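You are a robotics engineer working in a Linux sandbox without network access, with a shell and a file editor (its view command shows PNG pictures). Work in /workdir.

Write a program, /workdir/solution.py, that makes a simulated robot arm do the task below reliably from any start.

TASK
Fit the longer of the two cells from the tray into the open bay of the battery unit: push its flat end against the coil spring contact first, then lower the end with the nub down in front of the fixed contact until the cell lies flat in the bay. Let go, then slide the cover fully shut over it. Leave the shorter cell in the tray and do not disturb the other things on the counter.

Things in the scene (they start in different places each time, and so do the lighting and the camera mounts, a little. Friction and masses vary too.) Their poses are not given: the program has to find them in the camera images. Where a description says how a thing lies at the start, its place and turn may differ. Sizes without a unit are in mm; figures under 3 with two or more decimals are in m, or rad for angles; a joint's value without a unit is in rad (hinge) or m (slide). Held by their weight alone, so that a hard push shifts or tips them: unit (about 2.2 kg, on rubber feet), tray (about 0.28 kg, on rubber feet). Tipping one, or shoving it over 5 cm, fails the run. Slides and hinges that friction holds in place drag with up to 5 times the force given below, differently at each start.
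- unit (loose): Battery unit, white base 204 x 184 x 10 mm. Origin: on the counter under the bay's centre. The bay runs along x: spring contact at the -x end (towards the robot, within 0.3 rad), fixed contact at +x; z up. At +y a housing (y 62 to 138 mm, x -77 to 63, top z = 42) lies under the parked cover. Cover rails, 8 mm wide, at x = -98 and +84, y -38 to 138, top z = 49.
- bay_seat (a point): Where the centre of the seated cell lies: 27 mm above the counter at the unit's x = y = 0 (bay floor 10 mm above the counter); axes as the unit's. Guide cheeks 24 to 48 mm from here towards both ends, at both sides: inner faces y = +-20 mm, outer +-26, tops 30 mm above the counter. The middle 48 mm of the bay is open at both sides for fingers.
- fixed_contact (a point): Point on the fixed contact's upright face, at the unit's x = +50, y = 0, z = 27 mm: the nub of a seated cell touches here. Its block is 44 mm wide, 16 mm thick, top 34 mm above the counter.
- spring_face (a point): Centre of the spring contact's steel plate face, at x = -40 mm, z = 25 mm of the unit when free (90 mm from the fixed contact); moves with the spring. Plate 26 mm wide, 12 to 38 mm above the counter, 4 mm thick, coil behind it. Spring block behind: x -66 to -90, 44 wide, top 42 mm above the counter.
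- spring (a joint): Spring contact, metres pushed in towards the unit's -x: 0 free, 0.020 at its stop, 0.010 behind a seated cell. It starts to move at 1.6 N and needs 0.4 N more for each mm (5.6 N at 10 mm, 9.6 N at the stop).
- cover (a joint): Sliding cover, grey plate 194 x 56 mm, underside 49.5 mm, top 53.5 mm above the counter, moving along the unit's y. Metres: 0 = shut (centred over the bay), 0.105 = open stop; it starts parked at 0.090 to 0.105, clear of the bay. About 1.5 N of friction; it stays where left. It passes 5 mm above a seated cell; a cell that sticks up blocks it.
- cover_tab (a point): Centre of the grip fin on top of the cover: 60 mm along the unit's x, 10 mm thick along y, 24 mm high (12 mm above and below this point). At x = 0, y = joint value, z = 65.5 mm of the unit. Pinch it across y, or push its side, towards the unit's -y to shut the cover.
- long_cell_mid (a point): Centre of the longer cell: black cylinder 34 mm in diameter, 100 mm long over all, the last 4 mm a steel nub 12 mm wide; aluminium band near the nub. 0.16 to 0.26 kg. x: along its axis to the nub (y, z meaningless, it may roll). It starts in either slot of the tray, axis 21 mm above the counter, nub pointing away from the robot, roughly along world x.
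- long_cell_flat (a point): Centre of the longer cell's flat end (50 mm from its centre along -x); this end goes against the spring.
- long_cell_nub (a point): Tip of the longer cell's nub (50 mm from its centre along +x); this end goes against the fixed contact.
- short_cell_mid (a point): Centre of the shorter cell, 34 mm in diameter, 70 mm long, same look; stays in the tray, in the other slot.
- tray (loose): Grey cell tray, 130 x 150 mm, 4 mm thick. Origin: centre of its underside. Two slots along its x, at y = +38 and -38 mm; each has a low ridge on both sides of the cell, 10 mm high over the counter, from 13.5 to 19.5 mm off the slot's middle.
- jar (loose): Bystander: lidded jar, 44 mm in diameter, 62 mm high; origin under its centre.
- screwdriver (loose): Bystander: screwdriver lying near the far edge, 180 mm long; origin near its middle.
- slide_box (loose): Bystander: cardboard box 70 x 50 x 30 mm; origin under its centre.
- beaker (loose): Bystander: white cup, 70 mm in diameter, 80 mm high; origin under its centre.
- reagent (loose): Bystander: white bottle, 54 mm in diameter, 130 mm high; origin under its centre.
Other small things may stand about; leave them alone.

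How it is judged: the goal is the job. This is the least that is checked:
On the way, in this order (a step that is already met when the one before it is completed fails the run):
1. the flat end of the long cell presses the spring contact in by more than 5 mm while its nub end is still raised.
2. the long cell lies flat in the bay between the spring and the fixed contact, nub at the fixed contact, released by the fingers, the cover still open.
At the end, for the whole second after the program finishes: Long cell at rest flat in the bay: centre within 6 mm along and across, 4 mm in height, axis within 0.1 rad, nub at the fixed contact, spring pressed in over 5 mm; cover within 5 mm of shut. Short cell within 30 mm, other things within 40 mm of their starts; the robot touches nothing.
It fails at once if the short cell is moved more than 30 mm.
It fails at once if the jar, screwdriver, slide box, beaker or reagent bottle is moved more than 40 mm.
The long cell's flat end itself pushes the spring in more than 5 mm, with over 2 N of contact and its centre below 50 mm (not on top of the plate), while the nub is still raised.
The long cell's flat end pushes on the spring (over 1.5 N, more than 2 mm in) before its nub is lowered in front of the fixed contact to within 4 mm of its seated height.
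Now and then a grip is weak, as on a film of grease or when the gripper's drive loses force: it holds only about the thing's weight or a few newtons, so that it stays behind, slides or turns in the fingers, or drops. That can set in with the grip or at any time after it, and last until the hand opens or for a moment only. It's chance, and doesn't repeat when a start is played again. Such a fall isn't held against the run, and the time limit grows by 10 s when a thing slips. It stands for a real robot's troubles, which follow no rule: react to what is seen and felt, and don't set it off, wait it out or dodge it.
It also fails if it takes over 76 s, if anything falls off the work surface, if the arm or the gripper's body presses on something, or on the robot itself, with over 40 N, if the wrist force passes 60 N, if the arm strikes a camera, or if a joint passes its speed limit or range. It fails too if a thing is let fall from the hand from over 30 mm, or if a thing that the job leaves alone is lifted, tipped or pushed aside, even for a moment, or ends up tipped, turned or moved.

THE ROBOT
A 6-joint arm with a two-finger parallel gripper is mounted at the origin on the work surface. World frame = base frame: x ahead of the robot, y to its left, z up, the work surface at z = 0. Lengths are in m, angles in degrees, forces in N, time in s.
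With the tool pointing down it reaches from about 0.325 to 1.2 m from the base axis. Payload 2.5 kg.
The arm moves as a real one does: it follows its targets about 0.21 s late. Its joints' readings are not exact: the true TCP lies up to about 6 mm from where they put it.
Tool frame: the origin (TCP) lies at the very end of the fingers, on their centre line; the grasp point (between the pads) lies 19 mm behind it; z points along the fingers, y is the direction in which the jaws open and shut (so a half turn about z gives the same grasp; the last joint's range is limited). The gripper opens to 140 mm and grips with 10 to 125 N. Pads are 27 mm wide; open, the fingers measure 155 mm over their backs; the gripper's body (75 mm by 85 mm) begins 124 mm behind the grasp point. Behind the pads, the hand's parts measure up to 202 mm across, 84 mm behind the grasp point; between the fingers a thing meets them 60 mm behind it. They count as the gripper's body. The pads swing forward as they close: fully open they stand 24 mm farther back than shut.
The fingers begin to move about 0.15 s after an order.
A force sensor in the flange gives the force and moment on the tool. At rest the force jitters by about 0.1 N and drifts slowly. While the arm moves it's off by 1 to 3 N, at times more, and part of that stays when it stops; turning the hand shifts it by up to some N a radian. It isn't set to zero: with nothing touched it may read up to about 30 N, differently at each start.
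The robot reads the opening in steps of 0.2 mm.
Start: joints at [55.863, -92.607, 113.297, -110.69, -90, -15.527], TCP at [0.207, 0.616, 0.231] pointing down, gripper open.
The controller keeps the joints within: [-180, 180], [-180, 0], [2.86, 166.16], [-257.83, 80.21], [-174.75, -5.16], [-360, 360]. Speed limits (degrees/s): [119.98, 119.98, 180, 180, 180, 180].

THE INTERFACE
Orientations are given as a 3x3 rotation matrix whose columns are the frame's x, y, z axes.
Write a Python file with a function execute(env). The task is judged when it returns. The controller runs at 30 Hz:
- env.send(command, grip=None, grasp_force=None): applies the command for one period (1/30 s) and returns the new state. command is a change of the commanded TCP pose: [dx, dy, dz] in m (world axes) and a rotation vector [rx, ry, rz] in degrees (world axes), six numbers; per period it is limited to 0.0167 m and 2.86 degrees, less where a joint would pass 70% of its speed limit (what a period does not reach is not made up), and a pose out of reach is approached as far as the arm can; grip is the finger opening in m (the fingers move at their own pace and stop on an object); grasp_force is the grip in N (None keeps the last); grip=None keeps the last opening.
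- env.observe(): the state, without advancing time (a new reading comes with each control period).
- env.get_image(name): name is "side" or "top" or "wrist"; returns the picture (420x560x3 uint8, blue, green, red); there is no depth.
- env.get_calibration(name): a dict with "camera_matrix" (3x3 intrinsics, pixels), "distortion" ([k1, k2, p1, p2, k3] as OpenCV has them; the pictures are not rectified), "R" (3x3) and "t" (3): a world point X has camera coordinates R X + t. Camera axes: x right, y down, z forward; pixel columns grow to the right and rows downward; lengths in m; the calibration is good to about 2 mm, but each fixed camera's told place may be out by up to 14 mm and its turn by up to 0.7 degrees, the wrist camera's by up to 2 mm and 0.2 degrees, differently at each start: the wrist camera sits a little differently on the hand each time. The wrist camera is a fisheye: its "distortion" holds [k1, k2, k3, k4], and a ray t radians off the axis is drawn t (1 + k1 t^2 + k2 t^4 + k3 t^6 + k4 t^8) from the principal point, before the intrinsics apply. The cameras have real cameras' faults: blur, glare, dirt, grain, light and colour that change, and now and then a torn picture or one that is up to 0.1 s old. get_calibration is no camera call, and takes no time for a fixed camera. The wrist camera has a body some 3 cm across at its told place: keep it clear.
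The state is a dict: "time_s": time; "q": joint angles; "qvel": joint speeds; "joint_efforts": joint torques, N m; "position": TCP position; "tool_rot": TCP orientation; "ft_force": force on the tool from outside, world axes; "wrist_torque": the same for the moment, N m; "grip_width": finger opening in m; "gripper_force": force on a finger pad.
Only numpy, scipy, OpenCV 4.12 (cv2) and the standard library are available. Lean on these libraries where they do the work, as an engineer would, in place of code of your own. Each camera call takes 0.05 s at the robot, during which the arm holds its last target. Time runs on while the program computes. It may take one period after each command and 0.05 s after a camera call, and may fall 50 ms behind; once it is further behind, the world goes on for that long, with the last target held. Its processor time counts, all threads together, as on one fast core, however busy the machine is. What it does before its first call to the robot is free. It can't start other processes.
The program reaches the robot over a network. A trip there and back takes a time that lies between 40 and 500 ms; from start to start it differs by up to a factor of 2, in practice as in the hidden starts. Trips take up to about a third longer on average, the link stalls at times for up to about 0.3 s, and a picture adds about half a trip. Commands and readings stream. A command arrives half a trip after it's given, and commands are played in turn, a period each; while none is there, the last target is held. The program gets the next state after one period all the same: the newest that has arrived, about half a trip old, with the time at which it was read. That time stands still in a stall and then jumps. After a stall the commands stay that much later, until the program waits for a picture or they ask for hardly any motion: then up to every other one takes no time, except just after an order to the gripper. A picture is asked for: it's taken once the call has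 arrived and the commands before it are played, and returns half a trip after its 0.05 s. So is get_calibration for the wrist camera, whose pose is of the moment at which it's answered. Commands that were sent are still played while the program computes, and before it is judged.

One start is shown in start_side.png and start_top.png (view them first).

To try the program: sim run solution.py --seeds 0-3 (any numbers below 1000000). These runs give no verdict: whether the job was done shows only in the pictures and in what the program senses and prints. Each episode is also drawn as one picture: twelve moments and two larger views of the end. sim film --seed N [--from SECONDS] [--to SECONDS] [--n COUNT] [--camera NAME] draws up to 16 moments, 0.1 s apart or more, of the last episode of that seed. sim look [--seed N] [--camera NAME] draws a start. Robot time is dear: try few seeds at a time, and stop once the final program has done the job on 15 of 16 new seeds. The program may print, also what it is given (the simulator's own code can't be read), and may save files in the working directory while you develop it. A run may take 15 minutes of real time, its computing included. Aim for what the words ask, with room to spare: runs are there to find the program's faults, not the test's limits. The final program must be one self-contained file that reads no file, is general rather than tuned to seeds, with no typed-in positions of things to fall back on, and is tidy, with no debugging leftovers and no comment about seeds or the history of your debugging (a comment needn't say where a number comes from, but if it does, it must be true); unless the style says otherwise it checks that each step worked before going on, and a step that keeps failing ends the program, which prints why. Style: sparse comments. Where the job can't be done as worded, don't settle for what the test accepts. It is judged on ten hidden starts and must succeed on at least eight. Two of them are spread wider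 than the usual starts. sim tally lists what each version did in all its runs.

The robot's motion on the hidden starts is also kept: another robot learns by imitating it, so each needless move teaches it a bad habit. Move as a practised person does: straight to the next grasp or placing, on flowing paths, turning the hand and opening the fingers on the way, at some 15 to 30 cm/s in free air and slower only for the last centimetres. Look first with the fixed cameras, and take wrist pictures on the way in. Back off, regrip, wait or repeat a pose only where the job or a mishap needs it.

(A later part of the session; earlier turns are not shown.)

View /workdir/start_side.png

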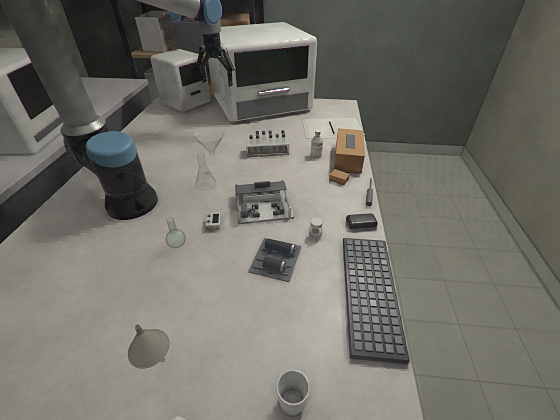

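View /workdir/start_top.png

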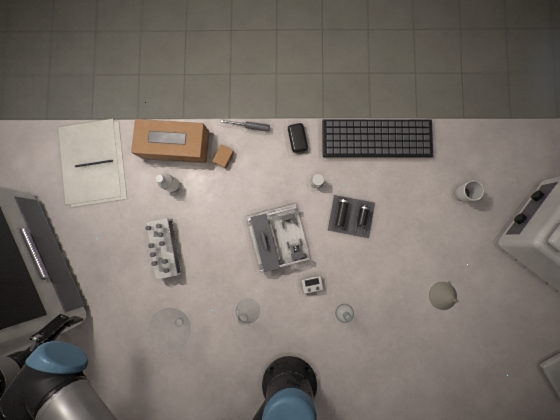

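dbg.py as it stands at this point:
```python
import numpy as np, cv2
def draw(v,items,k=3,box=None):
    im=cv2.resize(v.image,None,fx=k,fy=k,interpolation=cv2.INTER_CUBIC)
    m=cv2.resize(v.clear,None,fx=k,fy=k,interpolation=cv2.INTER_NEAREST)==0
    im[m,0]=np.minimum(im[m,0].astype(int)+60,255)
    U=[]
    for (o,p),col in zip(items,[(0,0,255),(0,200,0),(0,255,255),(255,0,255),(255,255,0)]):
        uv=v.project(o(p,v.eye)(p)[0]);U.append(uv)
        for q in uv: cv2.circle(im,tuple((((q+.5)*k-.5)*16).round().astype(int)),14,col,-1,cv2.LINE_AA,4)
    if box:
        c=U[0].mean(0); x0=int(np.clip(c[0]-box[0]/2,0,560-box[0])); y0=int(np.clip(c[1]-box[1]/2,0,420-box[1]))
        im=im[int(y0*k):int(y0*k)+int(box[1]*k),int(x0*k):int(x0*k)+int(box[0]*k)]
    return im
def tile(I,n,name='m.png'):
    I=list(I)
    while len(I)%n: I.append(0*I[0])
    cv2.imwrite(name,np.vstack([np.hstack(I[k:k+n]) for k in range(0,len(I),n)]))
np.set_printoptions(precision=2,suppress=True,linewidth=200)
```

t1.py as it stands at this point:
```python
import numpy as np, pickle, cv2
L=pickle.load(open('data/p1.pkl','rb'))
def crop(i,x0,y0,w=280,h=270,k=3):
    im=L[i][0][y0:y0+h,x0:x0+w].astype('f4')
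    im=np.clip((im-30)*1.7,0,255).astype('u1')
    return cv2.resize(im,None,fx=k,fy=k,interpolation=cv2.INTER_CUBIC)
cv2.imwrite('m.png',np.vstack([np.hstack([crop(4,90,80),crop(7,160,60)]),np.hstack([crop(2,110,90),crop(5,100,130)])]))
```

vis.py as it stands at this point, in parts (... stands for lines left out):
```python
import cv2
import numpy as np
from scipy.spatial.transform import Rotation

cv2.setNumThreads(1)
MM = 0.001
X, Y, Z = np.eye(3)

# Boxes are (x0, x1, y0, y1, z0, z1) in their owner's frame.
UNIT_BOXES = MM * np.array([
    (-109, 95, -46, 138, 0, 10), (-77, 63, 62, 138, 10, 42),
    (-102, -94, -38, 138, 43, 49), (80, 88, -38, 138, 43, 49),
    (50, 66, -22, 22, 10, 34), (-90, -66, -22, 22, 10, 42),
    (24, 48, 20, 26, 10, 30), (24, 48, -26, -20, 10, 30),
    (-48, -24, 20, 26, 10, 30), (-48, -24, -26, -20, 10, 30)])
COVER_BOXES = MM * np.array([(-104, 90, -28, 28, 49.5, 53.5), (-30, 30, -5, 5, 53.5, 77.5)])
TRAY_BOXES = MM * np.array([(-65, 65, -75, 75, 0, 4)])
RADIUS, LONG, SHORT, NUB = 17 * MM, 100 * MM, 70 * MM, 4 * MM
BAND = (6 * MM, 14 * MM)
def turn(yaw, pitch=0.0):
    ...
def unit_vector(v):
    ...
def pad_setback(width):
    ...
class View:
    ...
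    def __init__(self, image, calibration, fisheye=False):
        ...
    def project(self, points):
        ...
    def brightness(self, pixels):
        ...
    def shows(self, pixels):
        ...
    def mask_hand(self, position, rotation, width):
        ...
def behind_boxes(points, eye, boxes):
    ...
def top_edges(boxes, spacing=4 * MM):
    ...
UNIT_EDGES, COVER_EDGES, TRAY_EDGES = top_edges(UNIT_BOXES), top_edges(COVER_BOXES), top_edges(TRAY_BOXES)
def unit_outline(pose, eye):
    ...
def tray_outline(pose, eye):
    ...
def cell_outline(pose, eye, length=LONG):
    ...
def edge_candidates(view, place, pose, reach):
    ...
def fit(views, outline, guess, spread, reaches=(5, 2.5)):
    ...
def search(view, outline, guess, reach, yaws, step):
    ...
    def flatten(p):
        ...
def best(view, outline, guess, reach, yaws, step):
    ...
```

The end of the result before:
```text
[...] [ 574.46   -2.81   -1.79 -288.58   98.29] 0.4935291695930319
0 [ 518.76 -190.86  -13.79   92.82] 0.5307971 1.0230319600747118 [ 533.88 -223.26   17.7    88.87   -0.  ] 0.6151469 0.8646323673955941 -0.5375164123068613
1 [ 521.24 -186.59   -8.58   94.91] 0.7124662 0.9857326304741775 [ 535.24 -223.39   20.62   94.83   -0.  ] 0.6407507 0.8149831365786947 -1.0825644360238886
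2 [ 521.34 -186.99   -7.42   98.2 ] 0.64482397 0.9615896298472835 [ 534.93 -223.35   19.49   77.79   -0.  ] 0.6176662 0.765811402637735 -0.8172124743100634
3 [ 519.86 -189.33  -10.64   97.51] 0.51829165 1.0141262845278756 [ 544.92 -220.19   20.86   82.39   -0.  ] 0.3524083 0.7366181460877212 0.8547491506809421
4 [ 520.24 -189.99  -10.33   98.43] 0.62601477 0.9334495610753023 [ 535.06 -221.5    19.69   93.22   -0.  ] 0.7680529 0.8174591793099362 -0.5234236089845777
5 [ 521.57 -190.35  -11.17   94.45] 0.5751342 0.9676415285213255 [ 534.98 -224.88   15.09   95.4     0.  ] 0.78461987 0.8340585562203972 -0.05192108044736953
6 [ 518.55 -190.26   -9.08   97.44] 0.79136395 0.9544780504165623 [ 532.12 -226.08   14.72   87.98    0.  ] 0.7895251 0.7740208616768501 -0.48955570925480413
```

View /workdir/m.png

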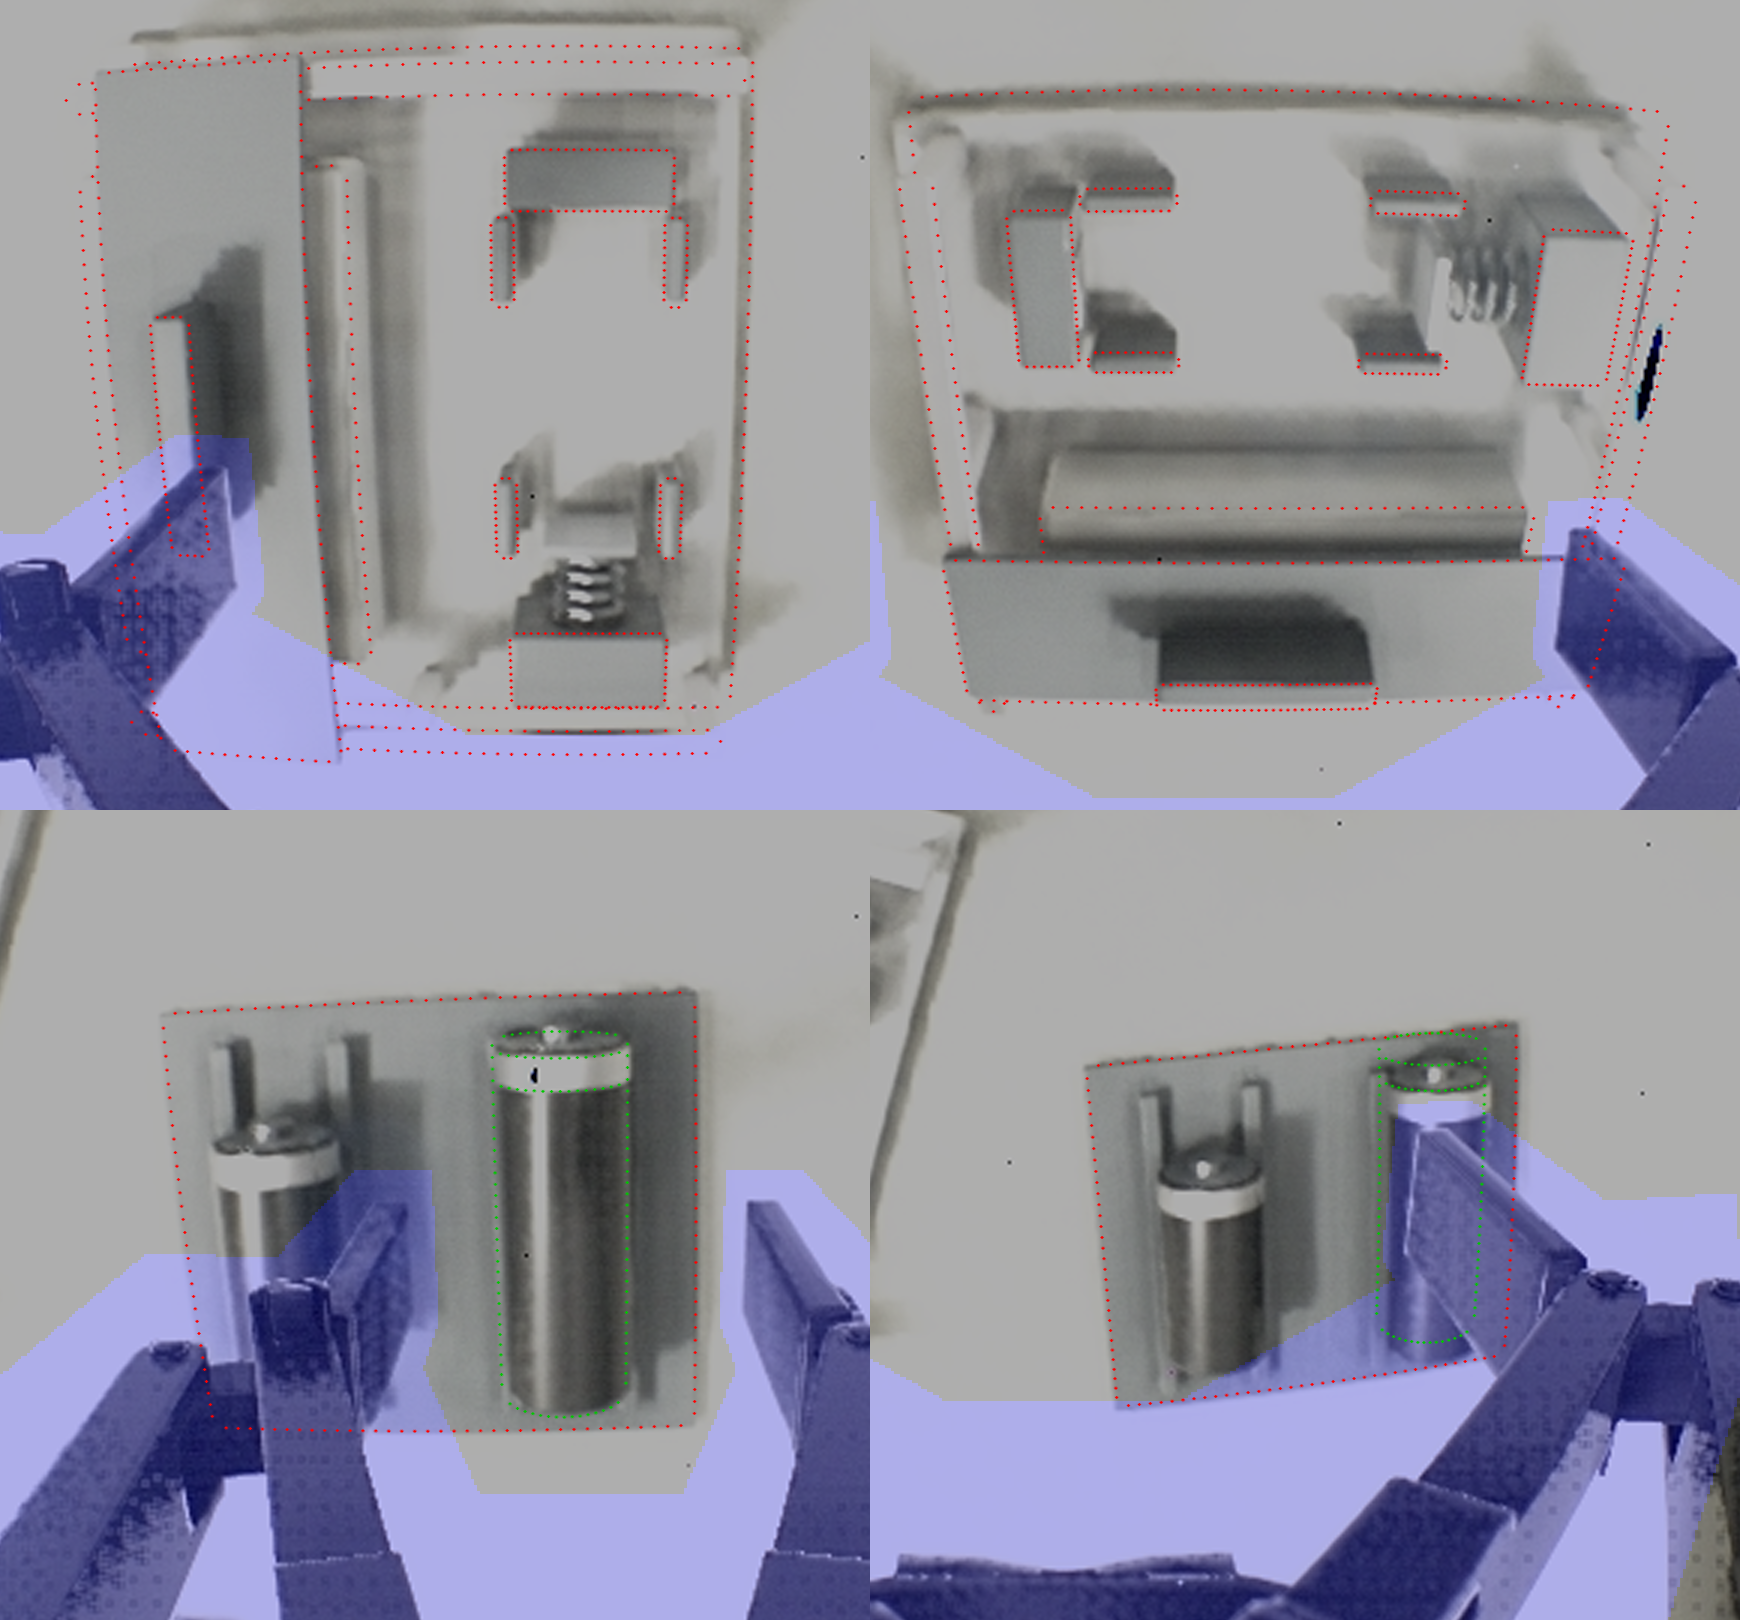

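```bash
cd /workdir; mkdir -p looks; time (for s in $(seq 100 135); do for c in top side; do f=$(sim look --seed $s --camera $c | awk '{print $2}'); cp $f looks/${c}_$s.png; done; done)
cat > t3.py <<'E'
from vis import *; from dbg import *; import pickle,time
d=pickle.load(open('data/p0.pkl','rb'))
I=[]
for s in range(100,136):
  r=[]
  for cam in ('top','side'):
    v=View(cv2.imread(f'looks/{cam}_{s}.png'),d[cam][1])
    t=time.time(); it=[]
    for o,g in((unit_outline,np.array([.57,0.03,0,0,.098])),(tray_outline,np.array([.55,-.2,0,0]))):
        yaws=np.arange(-.48,.49,.06)
        sc,off=search(v,o,g,.24,yaws,.0035)
        k,i,j=np.unravel_index(sc.argmax(),sc.shape); p=np.r_[g[0]+off[i],g[1]+off[j],0,yaws[k],g[4:]]
        m=sc.max(); sc[:,max(i-5,0):i+6,max(j-5,0):j+6]=0
        r+=[f'{p[0]:.3f} {p[1]:6.3f} {p[3]:5.2f} s{m:.2f}/{sc.max():.2f} |']; it.append((o,p))
    if cam=='top': I.append(draw(v,it,1.5,(200,130)))
  print(s,*r,round(time.time()-t,2))
tile(I,6)
E
python3 t3.py
```

View /workdir/m.png

```text
100 0.601  0.103 -0.30 s0.42/0.28 | 0.522 -0.123 -0.48 s0.43/0.32 | 0.594  0.058 -0.24 s0.41/0.26 | 0.515 -0.165 -0.48 s0.45/0.31 | 0.15
101 0.615 -0.043  0.06 s0.47/0.34 | 0.508 -0.242 -0.48 s0.92/0.50 | 0.570 -0.022  0.00 s0.47/0.35 | 0.470 -0.218 -0.48 s0.81/0.54 | 0.15
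102 0.542  0.152 -0.12 s0.43/0.35 | 0.491 -0.347 -0.24 s0.93/0.54 | 0.567  0.139 -0.12 s0.47/0.35 | 0.498 -0.375 -0.24 s0.96/0.53 | 0.15
103 0.605  0.044  0.24 s0.43/0.30 | 0.603 -0.172  0.06 s0.93/0.55 | 0.591  0.002  0.24 s0.39/0.32 | 0.589 -0.204  0.12 s0.88/0.52 | 0.15
104 0.545  0.180 -0.24 s0.45/0.32 | 0.421 -0.277 -0.36 s0.92/0.50 | 0.521  0.160 -0.18 s0.38/0.27 | 0.410 -0.308 -0.36 s0.93/0.54 | 0.15
105 0.479  0.149 -0.06 s0.47/0.35 | 0.491 -0.312  0.12 s0.94/0.52 | 0.482  0.152  0.00 s0.39/0.32 | 0.512 -0.298  0.18 s0.93/0.51 | 0.14
106 0.517  0.061  0.00 s0.46/0.37 | 0.603 -0.256  0.00 s0.95/0.52 | 0.493  0.103  0.00 s0.56/0.42 | 0.582 -0.249  0.00 s0.83/0.77 | 0.15
107 0.531  0.048  0.12 s0.44/0.30 | 0.470 -0.242  0.18 s0.94/0.54 | 0.528  0.019  0.12 s0.48/0.39 | 0.445 -0.267  0.18 s0.91/0.54 | 0.14
108 0.468  0.069 -0.12 s0.48/0.37 | 0.386 -0.365  0.30 s0.91/0.51 | 0.475  0.069 -0.06 s0.45/0.36 | 0.410 -0.361  0.30 s0.93/0.53 | 0.14
109 0.622 -0.015 -0.18 s0.50/0.38 | 0.452 -0.347  0.00 s0.94/0.49 | 0.626 -0.037 -0.12 s0.45/0.34 | 0.463 -0.375  0.06 s0.93/0.58 | 0.14
110 0.643 -0.040  0.00 s0.47/0.36 | 0.599 -0.207  0.00 s0.94/0.55 | 0.636  0.005  0.00 s0.60/0.42 | 0.603 -0.176  0.06 s0.83/0.64 | 0.14
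111 0.496  0.100  0.12 s0.39/0.30 | 0.533 -0.204  0.24 s0.95/0.49 | 0.493  0.079  0.12 s0.49/0.36 | 0.536 -0.221  0.24 s0.92/0.51 | 0.14
112 0.482  0.146 -0.30 s0.48/0.31 | 0.596 -0.288  0.12 s0.93/0.53 | 0.444  0.163 -0.24 s0.36/0.32 | 0.571 -0.267  0.18 s0.81/0.52 | 0.14
113 0.528  0.012  0.06 s0.48/0.32 | 0.491 -0.308 -0.48 s0.61/0.39 | 0.517  0.005  0.12 s0.52/0.36 | 0.477 -0.316 -0.48 s0.57/0.48 | 0.14
114 0.563  0.048  0.06 s0.40/0.31 | 0.442 -0.365 -0.06 s0.93/0.72 | 0.556  0.054  0.12 s0.55/0.37 | 0.438 -0.368 -0.06 s0.90/0.70 | 0.14
115 0.671  0.128  0.18 s0.49/0.32 | 0.557 -0.379 -0.12 s0.93/0.46 | 0.622  0.132  0.24 s0.46/0.33 | 0.529 -0.379 -0.06 s0.92/0.48 | 0.14
116 0.636  0.082  0.24 s0.44/0.33 | 0.498 -0.211  0.06 s0.92/0.51 | 0.633  0.061  0.24 s0.48/0.34 | 0.480 -0.228  0.00 s0.83/0.73 | 0.15
117 0.612 -0.054 -0.06 s0.49/0.34 | 0.568 -0.337 -0.30 s0.91/0.57 | 0.636 -0.065 -0.12 s0.45/0.37 | 0.592 -0.337 -0.30 s0.83/0.57 | 0.14
118 0.619  0.048 -0.18 s0.41/0.34 | 0.592 -0.333  0.12 s0.93/0.51 | 0.605  0.058 -0.18 s0.46/0.30 | 0.564 -0.323  0.06 s0.85/0.53 | 0.14
119 0.612  0.048 -0.24 s0.45/0.37 | 0.571 -0.301 -0.48 s0.84/0.46 | 0.619  0.034 -0.18 s0.42/0.37 | 0.582 -0.308 -0.48 s0.78/0.39 | 0.14
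120 0.601  0.072  0.00 s0.47/0.39 | 0.477 -0.316 -0.18 s0.94/0.49 | 0.601  0.097  0.12 s0.47/0.33 | 0.480 -0.319 -0.18 s0.91/0.53 | 0.14
121 0.507  0.051  0.06 s0.50/0.31 | 0.543 -0.326 -0.42 s0.91/0.49 | 0.500  0.041  0.06 s0.49/0.35 | 0.550 -0.344 -0.42 s0.93/0.52 | 0.14
122 0.608  0.072 -0.18 s0.47/0.38 | 0.655 -0.148 -0.36 s0.93/0.55 | 0.594  0.061 -0.18 s0.44/0.33 | 0.641 -0.155 -0.30 s0.90/0.54 | 0.14
123 0.573 -0.009 -0.24 s0.37/0.34 | 0.519 -0.316 -0.30 s0.89/0.48 | 0.567  0.009 -0.18 s0.46/0.33 | 0.508 -0.319 -0.30 s0.90/0.51 | 0.15
124 0.556  0.160  0.12 s0.46/0.32 | 0.599 -0.190  0.30 s0.93/0.49 | 0.535  0.152  0.12 s0.51/0.37 | 0.575 -0.182  0.30 s0.91/0.52 | 0.14
125 0.636  0.132 -0.18 s0.46/0.34 | 0.592 -0.235  0.18 s0.94/0.50 | 0.622  0.163 -0.18 s0.46/0.34 | 0.575 -0.225  0.18 s0.69/0.59 | 0.14
126 0.591  0.132  0.24 s0.48/0.35 | 0.449 -0.225  0.36 s0.91/0.51 | 0.573  0.132  0.24 s0.43/0.33 | 0.428 -0.228  0.36 s0.86/0.53 | 0.14
127 0.535  0.075  0.24 s0.40/0.31 | 0.522 -0.141 -0.48 s0.43/0.35 | 0.531  0.026  0.30 s0.45/0.33 | 0.533 -0.179 -0.48 s0.44/0.40 | 0.14
128 0.573 -0.022 -0.06 s0.53/0.36 | 0.466 -0.242  0.30 s0.93/0.53 | 0.552 -0.019 -0.12 s0.46/0.39 | 0.438 -0.239  0.24 s0.87/0.54 | 0.14
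129 0.524  0.048  0.24 s0.43/0.32 | 0.473 -0.151 -0.18 s0.94/0.47 | 0.521  0.086  0.24 s0.41/0.28 | 0.466 -0.120 -0.18 s0.89/0.54 | 0.14
130 0.556 -0.082 -0.06 s0.43/0.33 | 0.445 -0.288  0.06 s0.90/0.53 | 0.570 -0.117  0.00 s0.44/0.37 | 0.470 -0.337  0.12 s0.87/0.57 | 0.14
131 0.559  0.034 -0.24 s0.45/0.33 | 0.512 -0.207 -0.12 s0.93/0.49 | 0.535  0.023 -0.18 s0.46/0.34 | 0.487 -0.218 -0.06 s0.90/0.49 | 0.14
132 0.461  0.132  0.24 s0.47/0.30 | 0.582 -0.326  0.12 s0.91/0.56 | 0.496  0.163  0.24 s0.48/0.33 | 0.613 -0.319  0.12 s0.69/0.51 | 0.14
133 0.615 -0.005  0.06 s0.45/0.35 | 0.470 -0.354 -0.06 s0.94/0.58 | 0.636  0.023  0.00 s0.58/0.37 | 0.480 -0.340 -0.06 s0.88/0.56 | 0.14
134 0.594  0.026  0.12 s0.40/0.33 | 0.512 -0.305 -0.18 s0.86/0.46 | 0.605  0.023  0.18 s0.50/0.39 | 0.526 -0.323 -0.12 s0.84/0.46 | 0.14
135 0.619  0.132  0.24 s0.45/0.34 | 0.529 -0.245  0.48 s0.93/0.53 | 0.612  0.103  0.30 s0.54/0.37 | 0.533 -0.281  0.48 s0.81/0.50 | 0.14

real	1m57.762s
user	0m1.963s
sys	0m0.638s
```

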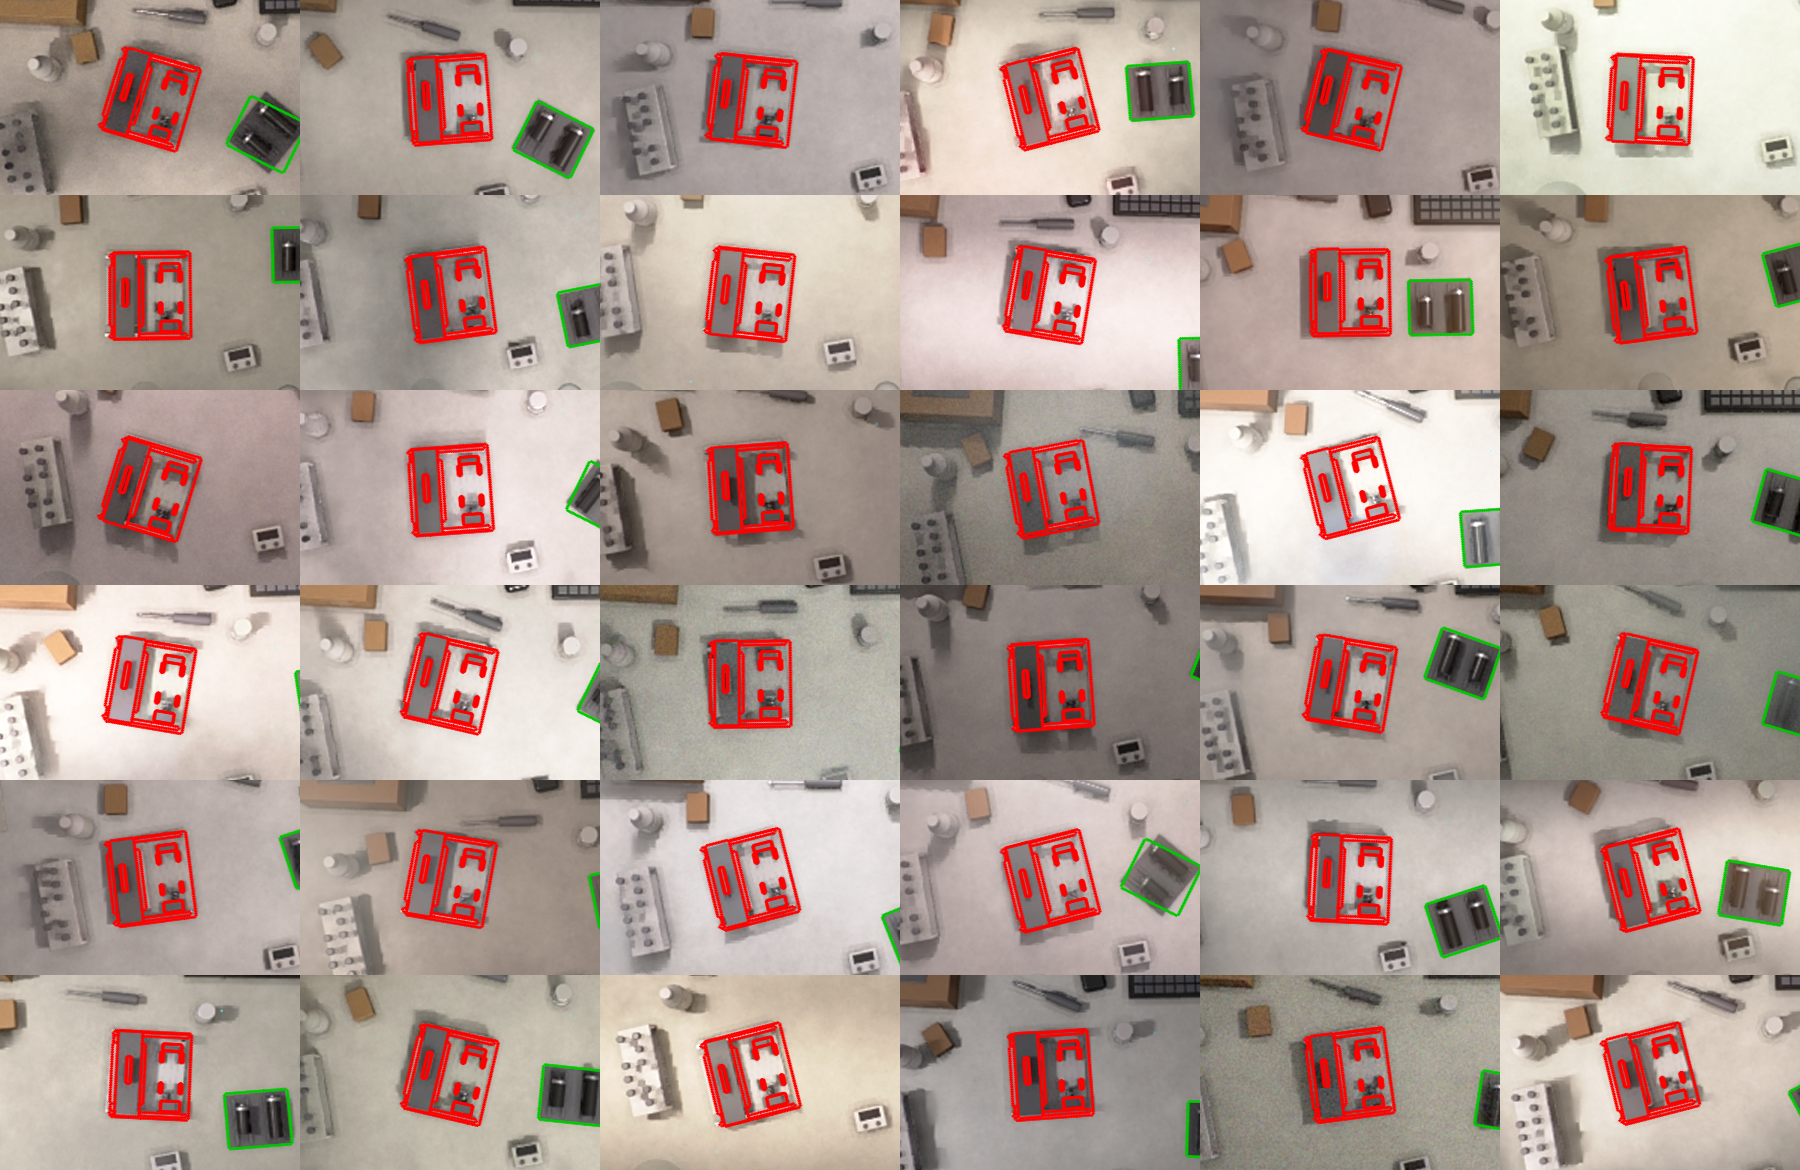

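```bash
cd /workdir; cat > t4.py <<'E'
import vis
from vis import *; from dbg import *; import pickle,time
L=pickle.load(open('data/p1.pkl','rb'))
V=[]
for im,c,s in L:
    v=View(im,c,True); v.mask_hand(s['position'],s['tool_rot'],s['grip_width']); V.append(v)
u=np.array([574.46,-2.81,-1.79,-288.58,98.29])*MM
for ids in ((0,4),(3,4),(0,3),(3,5),(1,4),(0,5),(4,7),(0,1,2,3,4,5,6)):
    q,s=fit([V[i] for i in ids],unit_outline,u,[.005,.005,.005,.03,.008]);print('unit',ids,q*1e3,s,fit.bleed)
U=q
t=np.array([522,-187,-4,95])*MM
c=np.array([535,-223,19,95,0])*MM
for ids in ((0,1),(0,2),(4,2),(5,2),(6,2),(0,1,2,3,4,5,6)):
    q,s=fit([V[i] for i in ids],tray_outline,t,[.005,.005,.005,.03]);print('tray',ids,q*1e3,s,fit.bleed)
    qc,s=fit([V[i] for i in ids],cell_outline,c,[.005,.005,.005,.03,0]);print('   cell',ids,qc*1e3,s,fit.bleed,(qc[:3]-q[:3])@turn(q[3])*1e3)
def rect(v,p,z,hx,hy,k=4):
    xs=np.arange(hx*k,-hx*k,-1)/k*MM; ys=np.arange(hy*k,-hy*k,-1)/k*MM
    P=np.stack(np.meshgrid(xs,ys,z,indexing='ij'),-1)[:,:,0]@turn(p[3]).T+p[:3]
    im=cv2.remap(v.image,v.project(P).astype('f4'),None,cv2.INTER_CUBIC)
    im=np.clip((im.astype(int)-40)*1.8,0,255).astype('u1')
    for x in range(-hx//10*10+10,hx,10):
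        cv2.line(im,(0,(hx-x)*k),(25,(hx-x)*k),(0,0,255));cv2.line(im,(hy*k-5,(hx-x)*k),(hy*k+5,(hx-x)*k),(0,0,255)); cv2.putText(im,str(x),(27,(hx-x)*k+4),0,.4,(0,0,255))
    return im
tile([rect(V[4],U,.01,120,55),rect(V[8],U,.01,120,55),rect(V[2],qc,.017,120,55),rect(V[2],q,.004,120,55)],4)
E
python3 t4.py
```

View /workdir/m.png

```text
unit (0, 4) [ 573.34   -2.36   -6.51 -289.4    98.59] 0.6041780069867053 0.48795796512044526
unit (3, 4) [ 574.2    -2.79   -3.78 -288.3    99.09] 0.5431117215870438 -0.012126685259919603
unit (0, 3) [ 573.74   -2.5    -3.28 -289.34   98.16] 0.5473280163220099 0.2855530013633702
unit (3, 5) [ 574.16   -3.17   -2.21 -287.29   98.66] 0.5048281699832191 -0.034655893782419255
unit (1, 4) [ 574.86   -2.26    0.16 -283.47   97.21] 0.4680912816396612 -0.1789176146430131
unit (0, 5) [ 573.43   -2.18   -5.96 -290.97   97.96] 0.5969500311249204 0.389885069928115
unit (4, 7) [ 575.39   -3.06   -1.01 -289.58   98.28] 0.473741109737315 -0.15702077706999215
unit (0, 1, 2, 3, 4, 5, 6) [ 574.38   -2.03   -1.44 -287.92   97.02] 0.4713125674037462 0.31234542507090507
tray (0, 1) [ 522.56 -186.96   -3.78   93.6 ] 0.9542455126553346 -0.1502440814542671
   cell (0, 1) [ 534.35 -223.46   17.65   95.72   -0.  ] 0.8048730664987047 -0.8137645538662596 [  8.33 -37.44  21.42]
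tray (0, 2) [ 521.5  -187.2    -5.81   98.27] 0.9048560436275481 0.42623404356338357
   cell (0, 2) [ 534.19 -224.18   16.36   94.79   -0.  ] 0.8369431354576266 -0.510982589023241 [  8.99 -38.04  22.18]
tray (4, 2) [ 522.24 -187.24   -4.83   96.96] 0.9085003057229053 0.17457526292157977
   cell (4, 2) [ 534.2  -224.33   15.62   92.89   -0.  ] 0.826648202744385 -0.34121555652483315 [  8.32 -38.08  20.46]
tray (5, 2) [ 521.68 -187.05   -6.87   97.52] 0.884360732534576 0.6718237042662566
   cell (5, 2) [ 534.66 -224.47   15.85   91.79   -0.  ] 0.8310035830760827 -0.13295038728016542 [  9.28 -38.5   22.72]
tray (6, 2) [ 522.8  -187.39   -2.86   97.47] 0.9002968767190266 -0.1870947408994569
   cell (6, 2) [ 534.56 -224.27   17.13   94.42   -0.  ] 0.7988422476683926 -0.3998855713080277 [  8.11 -37.85  19.99]
tray (0, 1, 2, 3, 4, 5, 6) [ 522.68 -187.22   -3.62   96.63] 0.8756411742991681 -0.2403719194412147
   cell (0, 1, 2, 3, 4, 5, 6) [ 534.45 -224.32   16.22   92.77   -0.  ] 0.7630769003504702 -0.2955203057509031 [  8.14 -38.06  19.84]
```

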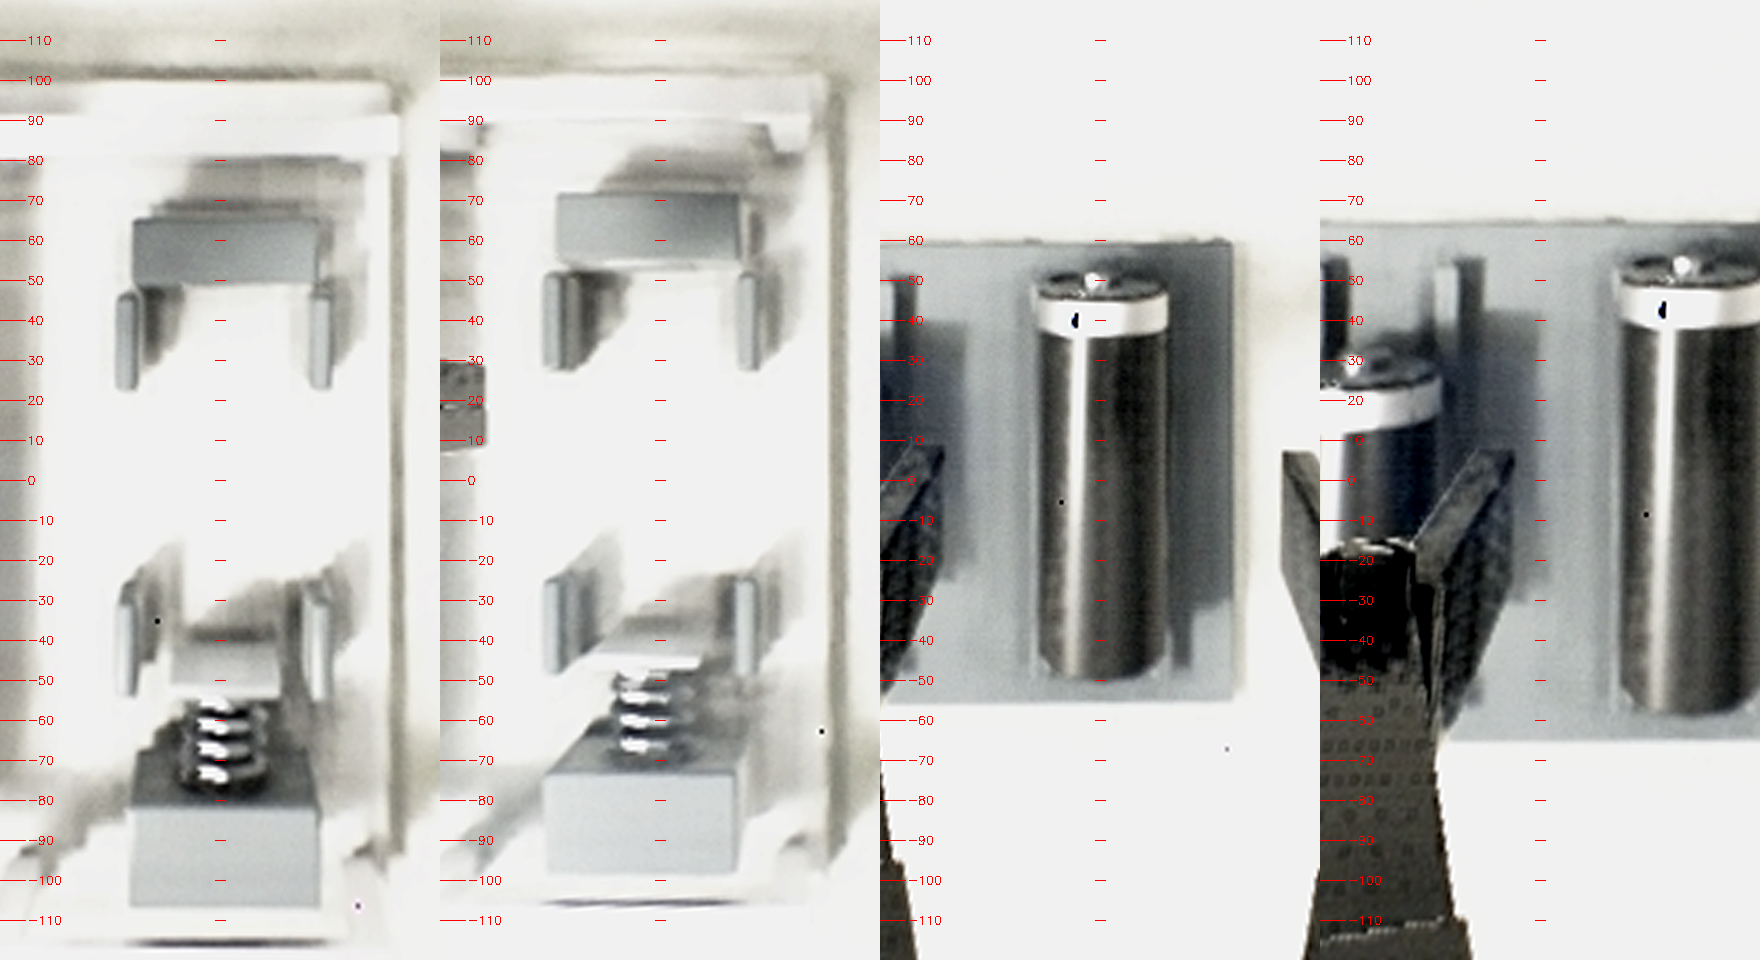

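```bash
cd /workdir; sed -i 's/(-109, 95, -46/(-102, 102, -46/' vis.py
cat > ctl.py <<'E'


RATE = 30
FLIP = np.diag([1.0, -1.0, -1.0])
FAST, TURN_RATE = 0.27, 0.8
OPENING, GRIP_FORCE = 54 * MM, 30.0
TILT = 0.38


class Arm:
    """Moves the hand through poses (x, y, z, yaw, pitch); at zero pitch the fingers point down."""

    def __init__(self, env):
        self.env = env
        self.lens = env.get_calibration("wrist")
        self.state = env.observe()
        position, rotation = self.state["position"], self.state["tool_rot"]
        self.mount = self.lens["R"] @ rotation, self.lens["R"] @ position + self.lens["t"]
        self.pose = self.measured()
        self.rotation = rotation

    def measured(self):
        ahead = self.state["tool_rot"][:, 0]
        return np.r_[self.state["position"], np.arctan2(ahead[1], ahead[0]), np.arcsin(ahead[2])]

    def step(self, pose=None, grip=None):
        pose = self.pose if pose is None else pose
        rotation = turn(*pose[3:]) @ FLIP
        spin = Rotation.from_matrix(rotation @ self.rotation.T).as_rotvec(degrees=True)
        self.state = self.env.send(np.r_[pose[:3] - self.pose[:3], spin], grip=grip, grasp_force=None if grip is None else GRIP_FORCE)
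        self.pose, self.rotation = pose, rotation

    def move(self, *legs, grip=None, stop=None, blend=0.4):
        poses, times = [self.pose], [0.0]
        for pose, speed in legs:
            change = pose - poses[-1]
            poses.append(pose)
            times.append(times[-1] + max(np.linalg.norm(change[:3]) / speed, np.linalg.norm(change[3:]) / TURN_RATE, 1e-3))
        window = np.hanning(int(blend * RATE) + 2)[1:-1]
        clock = np.arange(2 - len(window), times[-1] * RATE + len(window)) / RATE
        path = [np.convolve(np.interp(clock, times, column), window / window.sum(), "valid") for column in np.transpose(poses)]
        for pose in np.transpose(path):
            self.step(pose, grip)
            grip = None
            if stop and stop():
                return False
        return True

    def wait(self, done, timeout):
        for _ in range(int(timeout * RATE)):
            if done():
                return True
            self.step()
        return False

    def lag(self):
        return (np.linalg.norm(self.state["position"] - self.pose[:3])
                + 0.2 * np.linalg.norm(self.state["tool_rot"] - self.rotation))

    def settle(self, tolerance=1 * MM):
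        self.wait(lambda: self.lag() < tolerance, 1.5)

    def look(self):
        self.settle()
        image = self.env.get_image("wrist")
        self.state = self.env.observe()
        position, rotation = self.state["position"], self.state["tool_rot"]
        R = self.mount[0] @ rotation.T
        view = View(image, dict(self.lens, R=R, t=self.mount[1] - R @ position), fisheye=True)
        view.mask_hand(position, rotation, self.state["grip_width"])
        return view


def on(frame, x=0.0, y=0.0, z=0.0, pitch=0.0):
    return np.r_[frame[:3] + turn(frame[3]) @ [x, y, z], frame[3], pitch]


def hand_for(cell, hold):
    angles = cell[3:] - hold[3:]
    return np.r_[cell[:3] - turn(*angles) @ hold[:3], angles]


def hold_of(cell, hand):
    return np.r_[(cell[:3] - hand[:3]) @ turn(*hand[3:]), cell[3:] - hand[3:]]


def cell_in(hand, hold):
    return np.r_[hand[:3] + turn(*hand[3:]) @ hold[:3], hand[3:] + hold[3:]]


def execute(env):
    top = View(env.get_image("top"), env.get_calibration("top"))
    side = View(env.get_image("side"), env.get_calibration("side"))
    arm = Arm(env)
    unit, s1 = best(top, unit_outline, np.array([.57, 0, 0, 0, .098]), .3, np.arange(-.48, .49, .06), .0035)
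    tray, s2 = best(top, tray_outline, np.array([.55, -.2, 0, 0]), .3, np.arange(-1, 1.01, .06), .0035)
    print('top', unit * 1e3, s1, tray * 1e3, s2)
    gap = unit[:3] - tray[:3]
    spot = tray[:3] + unit_vector(gap) * max(0.6 * np.linalg.norm(gap), 0.17) + [-0.06, 0, 0.18]
    arm.move((np.r_[spot, 0, 0], FAST), grip=OPENING, blend=0.6)
    v1 = arm.look()
    unit, s1 = best(v1, unit_outline, unit, .04, unit[3] + np.arange(-.09, .1, .03), .002)
    tray, s2 = best(v1, tray_outline, tray, .04, tray[3] + np.arange(-.09, .1, .03), .002)
    unit, f1 = fit([v1], unit_outline, unit, [.005, .005, .003, .03, .008])
    tray, f2 = fit([v1], tray_outline, tray, [.005, .005, .001, .03])
    print('v1', unit * 1e3, s1, f1, tray * 1e3, s2, f2)
    res = {(y, L): best(v1, lambda p, e: cell_outline(p, e, L), on(tray, 0, y, .021), .02, [tray[3]], .001) for y in (-.038, .038) for L in (LONG, SHORT)}
    print({k: round(float(r[1]), 2) for k, r in res.items()})
    y = max((-.038, .038), key=lambda y: res[y, LONG][1] + res[-y, SHORT][1])
    cell = res[y, LONG][0]
    arm.move((on(cell, z=.055), FAST))
    v2 = arm.look()
    tray, f2 = fit([v1, v2], tray_outline, tray, [.005, .005, .005, .03], (8, 4, 2.5))
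    cell, s = best(v2, cell_outline, on(tray, 0, y, .021), .02, [tray[3]], .001)
    cell, f = fit([v1, v2], cell_outline, cell, [.005, .002, .002, .01, 0])
    print('v2', tray * 1e3, f2, cell * 1e3, s, f, (cell[:3] - tray[:3]) @ turn(tray[3]) * 1e3)
    hold = np.array([0, 0, .007, 0, 0])
    arm.move((on(cell, z=.012), .15), (hand_for(cell, hold), .07), blend=0.3)
    arm.settle(3 * MM)
    arm.step(grip=0.0)
    arm.wait(lambda: arm.state["gripper_force"] > 0.5 * GRIP_FORCE, 1.0)
    print('grip', arm.state['grip_width'], arm.state['gripper_force'])

    def bay(press, pitch, height):
        flat = -40 * MM - press + (38 * MM - min(height, 38 * MM)) * np.tan(pitch)
        return hand_for(on(unit, flat + LONG / 2 * np.cos(pitch), 0, height + LONG / 2 * np.sin(pitch), pitch), hold)
    unit[2] = tray[2]
    unit, f1 = fit([v1], unit_outline, unit, [.005, .005, .001, .03, .008])
    D = on(unit, .015, -.055, .103, TILT)
    up = arm.pose + [0, 0, .05, 0, 0]
    mid = up + 0.2 * (D - up); mid[2] = 0.095
    arm.move((up, .15), (mid, FAST), (D, FAST))
    v3 = arm.look()
    unit, f1 = fit([v1, v3], unit_outline, unit, [.005, .005, .002, .03, .008])
    cell, f = fit([v3], cell_outline, cell_in(arm.measured(), hold), [.004, .003, .002, .02, .03], (8, 4, 2.5))
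    hold = hold_of(cell, arm.measured())
    print('v3', unit * 1e3, f1, hold * 1e3, f)
    hold[2:] = .007, 0, 0
    arm.move((bay(-.012, TILT, .058), .18), (bay(-.006, TILT, .029), .07), (bay(.0155, TILT, .029), .04),
             (bay(.0155, TILT / 2, .029), .02), (bay(.0155, 0.03, .029), .02), (bay(.011, 0, .029), .015), blend=0.25)
    arm.settle(); f0 = arm.state['ft_force']
    arm.move((bay(.011, 0, .025), .005), stop=lambda: arm.state['ft_force'][2] - f0[2] > 5, blend=0.1)
    print('seat', (arm.measured() - bay(.011, 0, .027)) * 1e3)
    arm.step(arm.measured(), grip=OPENING)
    arm.wait(lambda: arm.state['grip_width'] > .042, 1)
    arm.move((on(unit, 0, 0, .07), .15), (on(unit, 0, .025, .092), .2), (on(unit, 0, unit[4] - .012, .092), .2), blend=0.3)
    v4 = arm.look()
    u4, f1 = fit([v1, v3, v4], unit_outline, unit, [.005, .005, .002, .03, .008])
    cell, f = fit([v4], cell_outline, on(unit, z=.027), [.004, .002, .002, .02, .03])
    print('v4', u4 * 1e3, f1, hold_of(cell, on(unit, z=.027)) * 1e3, f)
    e = OPENING / 2 - .005
    arm.move((on(unit, 0, unit[4] - .012, .06), .12), (on(unit, 0, .01 - e, .06), .12), (on(unit, 0, -.0015 - e, .06), .02), blend=0.25)
    arm.settle(.0003)
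    arm.move((on(unit, 0, .005 - e, .065), .1), (on(unit, 0, .005 - e, .11), .2), blend=0.25)
    v5 = arm.look()
    u5, f1 = fit([v5], unit_outline, np.r_[unit[:4], 0], [.002, .002, .001, .01, .008])
    print('v5', u5 * 1e3, f1)
E
cat > rec.py <<'E'


import pickle as _pk, time as _tm
np.set_printoptions(precision=1, suppress=True, linewidth=200)
_execute = execute
class _Rec:
    def __init__(s, env): s.e = env; s.log = []; s.pics = []; s.cal = {}
    def send(s, c, grip=None, grasp_force=None):
        st = s.e.send(c, grip=grip, grasp_force=grasp_force); s.log.append((np.array(c), grip, st)); return st
    def observe(s): return s.e.observe()
    def get_image(s, n):
        im = s.e.get_image(n); s.pics.append((n, im, s.e.observe())); return im
    def get_calibration(s, n):
        c = s.e.get_calibration(n); s.cal[n] = (c, s.e.observe()); return c
def execute(env):
    r = _Rec(globals().get('_wrap', lambda e: e)(env))
    try: _execute(r)
    finally:
        name = 'data/r_%05d.pkl' % (int(abs(r.cal['top'][0]['t'].sum()) * 1e8) % 100000)
        _pk.dump((r.log, r.pics, r.cal), open(name, 'wb')); print('saved', name)
E
cat > run.sh <<'E'
#!/bin/bash
# run.sh program seeds tag
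sim run $1 --seeds $2 | tee last.txt
python3 - <<P
import re,os
for s,f in re.findall(r'seed (\d+): .*?saved (\S+)',open('last.txt').read(),re.S): os.rename(f,f'data/$3_{s}.pkl')
P
E
chmod +x run.sh; cat vis.py ctl.py rec.py > dev.py; time ./run.sh dev.py 0-2 a
```

```text
seed 0: ran (23.62 s, 0.35 s of it while the program computed)
  peaks (forces smoothed over 0.04 s; joint_speed as a share of its limit): {'wrist_N': 9.55, 'joint_speed': 0.32}
  printed:
    top [ 587.5   -7.     0.  -300.    98. ] 0.39226034 [ 532.5 -189.5    0.    80. ] 0.92232716
    v1 [ 573.6   -2.1   -7.3 -291.1   99. ] 0.39747214 0.6261331246313353 [ 522.8 -185.5   -1.    95.9] 0.70604014 0.9712223757099989
    {(-0.038, 0.1): 0.63, (-0.038, 0.07): 0.37, (0.038, 0.1): 0.54, (0.038, 0.07): 0.6}
    v2 [ 522.3 -187.1   -5.    94.3] 0.9222566946577142 [ 534.1 -224.4   14.7   92.1   -0. ] 0.57167554 0.8648176848755462 [  8.3 -38.3  19.8]
    grip 0.032240000000000005 30.234049155260436
    v3 [ 573.8   -2.2   -5.4 -290.9   98.8] 0.577579356984977 [ -0.1   0.5   7.6  -2.4 -22.5] 0.8411433826089049
    seat [ 0.7 -0.3 -0.1 -0.1  1.4]
    v4 [ 573.6   -2.5   -3.  -293.4   98. ] 0.5065010103439224 [ -0.7  -2.5  -3.8 -15.8 -49. ] 0.9429604809892697
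    v5 [ 573.4   -2.    -6.1 -290.4    0.3] 0.6466731845603556
    saved data/r_14230.pkl
seed 1: ran (22.43 s, 0.33 s of it while the program computed)
  peaks (forces smoothed over 0.04 s; joint_speed as a share of its limit): {'wrist_N': 26.61, 'joint_speed': 0.28}
  printed:
    top [615.5 133.    0.  240.   98. ] 0.40841743 [ 585. -214.    0. -220.] 0.91704464
    v1 [621.5 121.6  -4.3 266.7  97.2] 0.6181991 0.76956452244587 [ 591.2 -227.1   -0.7 -188.5] 0.93649787 0.9592141865505514
    {(-0.038, 0.1): 0.63, (-0.038, 0.07): 0.66, (0.038, 0.1): 0.64, (0.038, 0.07): 0.56}
    v2 [ 591.1 -229.7   -5.6 -186.5] 0.9563975875453021 [ 599.6 -193.    15.8 -185.1   -0. ] 0.53075725 0.7185385027060379 [ 1.6 37.6 21.4]
    grip 0.032240000000000005 27.416609823703766
    v3 [621.5 120.5  -4.4 266.6  97.5] 0.6921329656126022 [ -0.2   2.2   7.   -3.3 -23.6] 0.84233077015994
    seat [ 0.  -0.  -0.5  0.1  0.1]
    v4 [621.2 120.2  -2.1 265.2  96.1] 0.6028724338376988 [ 0.7 -1.4 -3.3 18.6 75.5] 0.8485166834071692
    v5 [619.8 120.4  -4.6 268.5   1.6] 0.7648946377755206
    saved data/r_36309.pkl
seed 2: ran (23.65 s, 0.33 s of it while the program computed)
  peaks (forces smoothed over 0.04 s; joint_speed as a share of its limit): {'wrist_N': 40.48, 'joint_speed': 0.27}
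  printed:
    top [ 612.    38.5    0.  -240.    98. ] 0.48480067 [ 536. -130.    0. -220.] 0.93570304
    v1 [ 596.5   38.5   -4.3 -247.4   99.8] 0.5363552 0.7067046480481579 [ 519.7 -128.3   -0.6 -203.9] 0.6197194 0.9912450833613424
    {(-0.038, 0.1): 0.45, (-0.038, 0.07): 0.42, (0.038, 0.1): 0.4, (0.038, 0.07): 0.4}
    v2 [ 520.3 -129.    -2.  -202.8] 0.9276973511650973 [ 510.8 -166.    16.3 -208.5   -0. ] 0.5149652 0.7412767277366845 [ -1.8 -38.1  18.4]
    grip 0.032240000000000005 27.771314084529877
    v3 [ 596.6   38.6   -4.6 -245.5   99.8] 0.6707947629250092 [ -0.4   0.6   6.    1.4 -26.8] 0.8619574891153825
    seat [ 0.6 -0.2  0.1 -0.1  1.2]
    v4 [ 596.3   38.2   -3.7 -246.6  100. ] 0.6511383205928984 [ 0.8 -2.8 -5.6 12.9 59.6] 0.8631412856444881
    v5 [ 596.6   39.    -3.5 -249.4   -0. ] 0.7297272651944551
    saved data/r_40965.pkl
seed 0 drawn, picture: /workdir/pics/film_5_0.png
seed 1 drawn, picture: /workdir/pics/film_5_1.png
seed 2 drawn, picture: /workdir/pics/film_5_2.png
3 run

real	0m20.222s
user	0m0.043s
sys	0m0.008s
```

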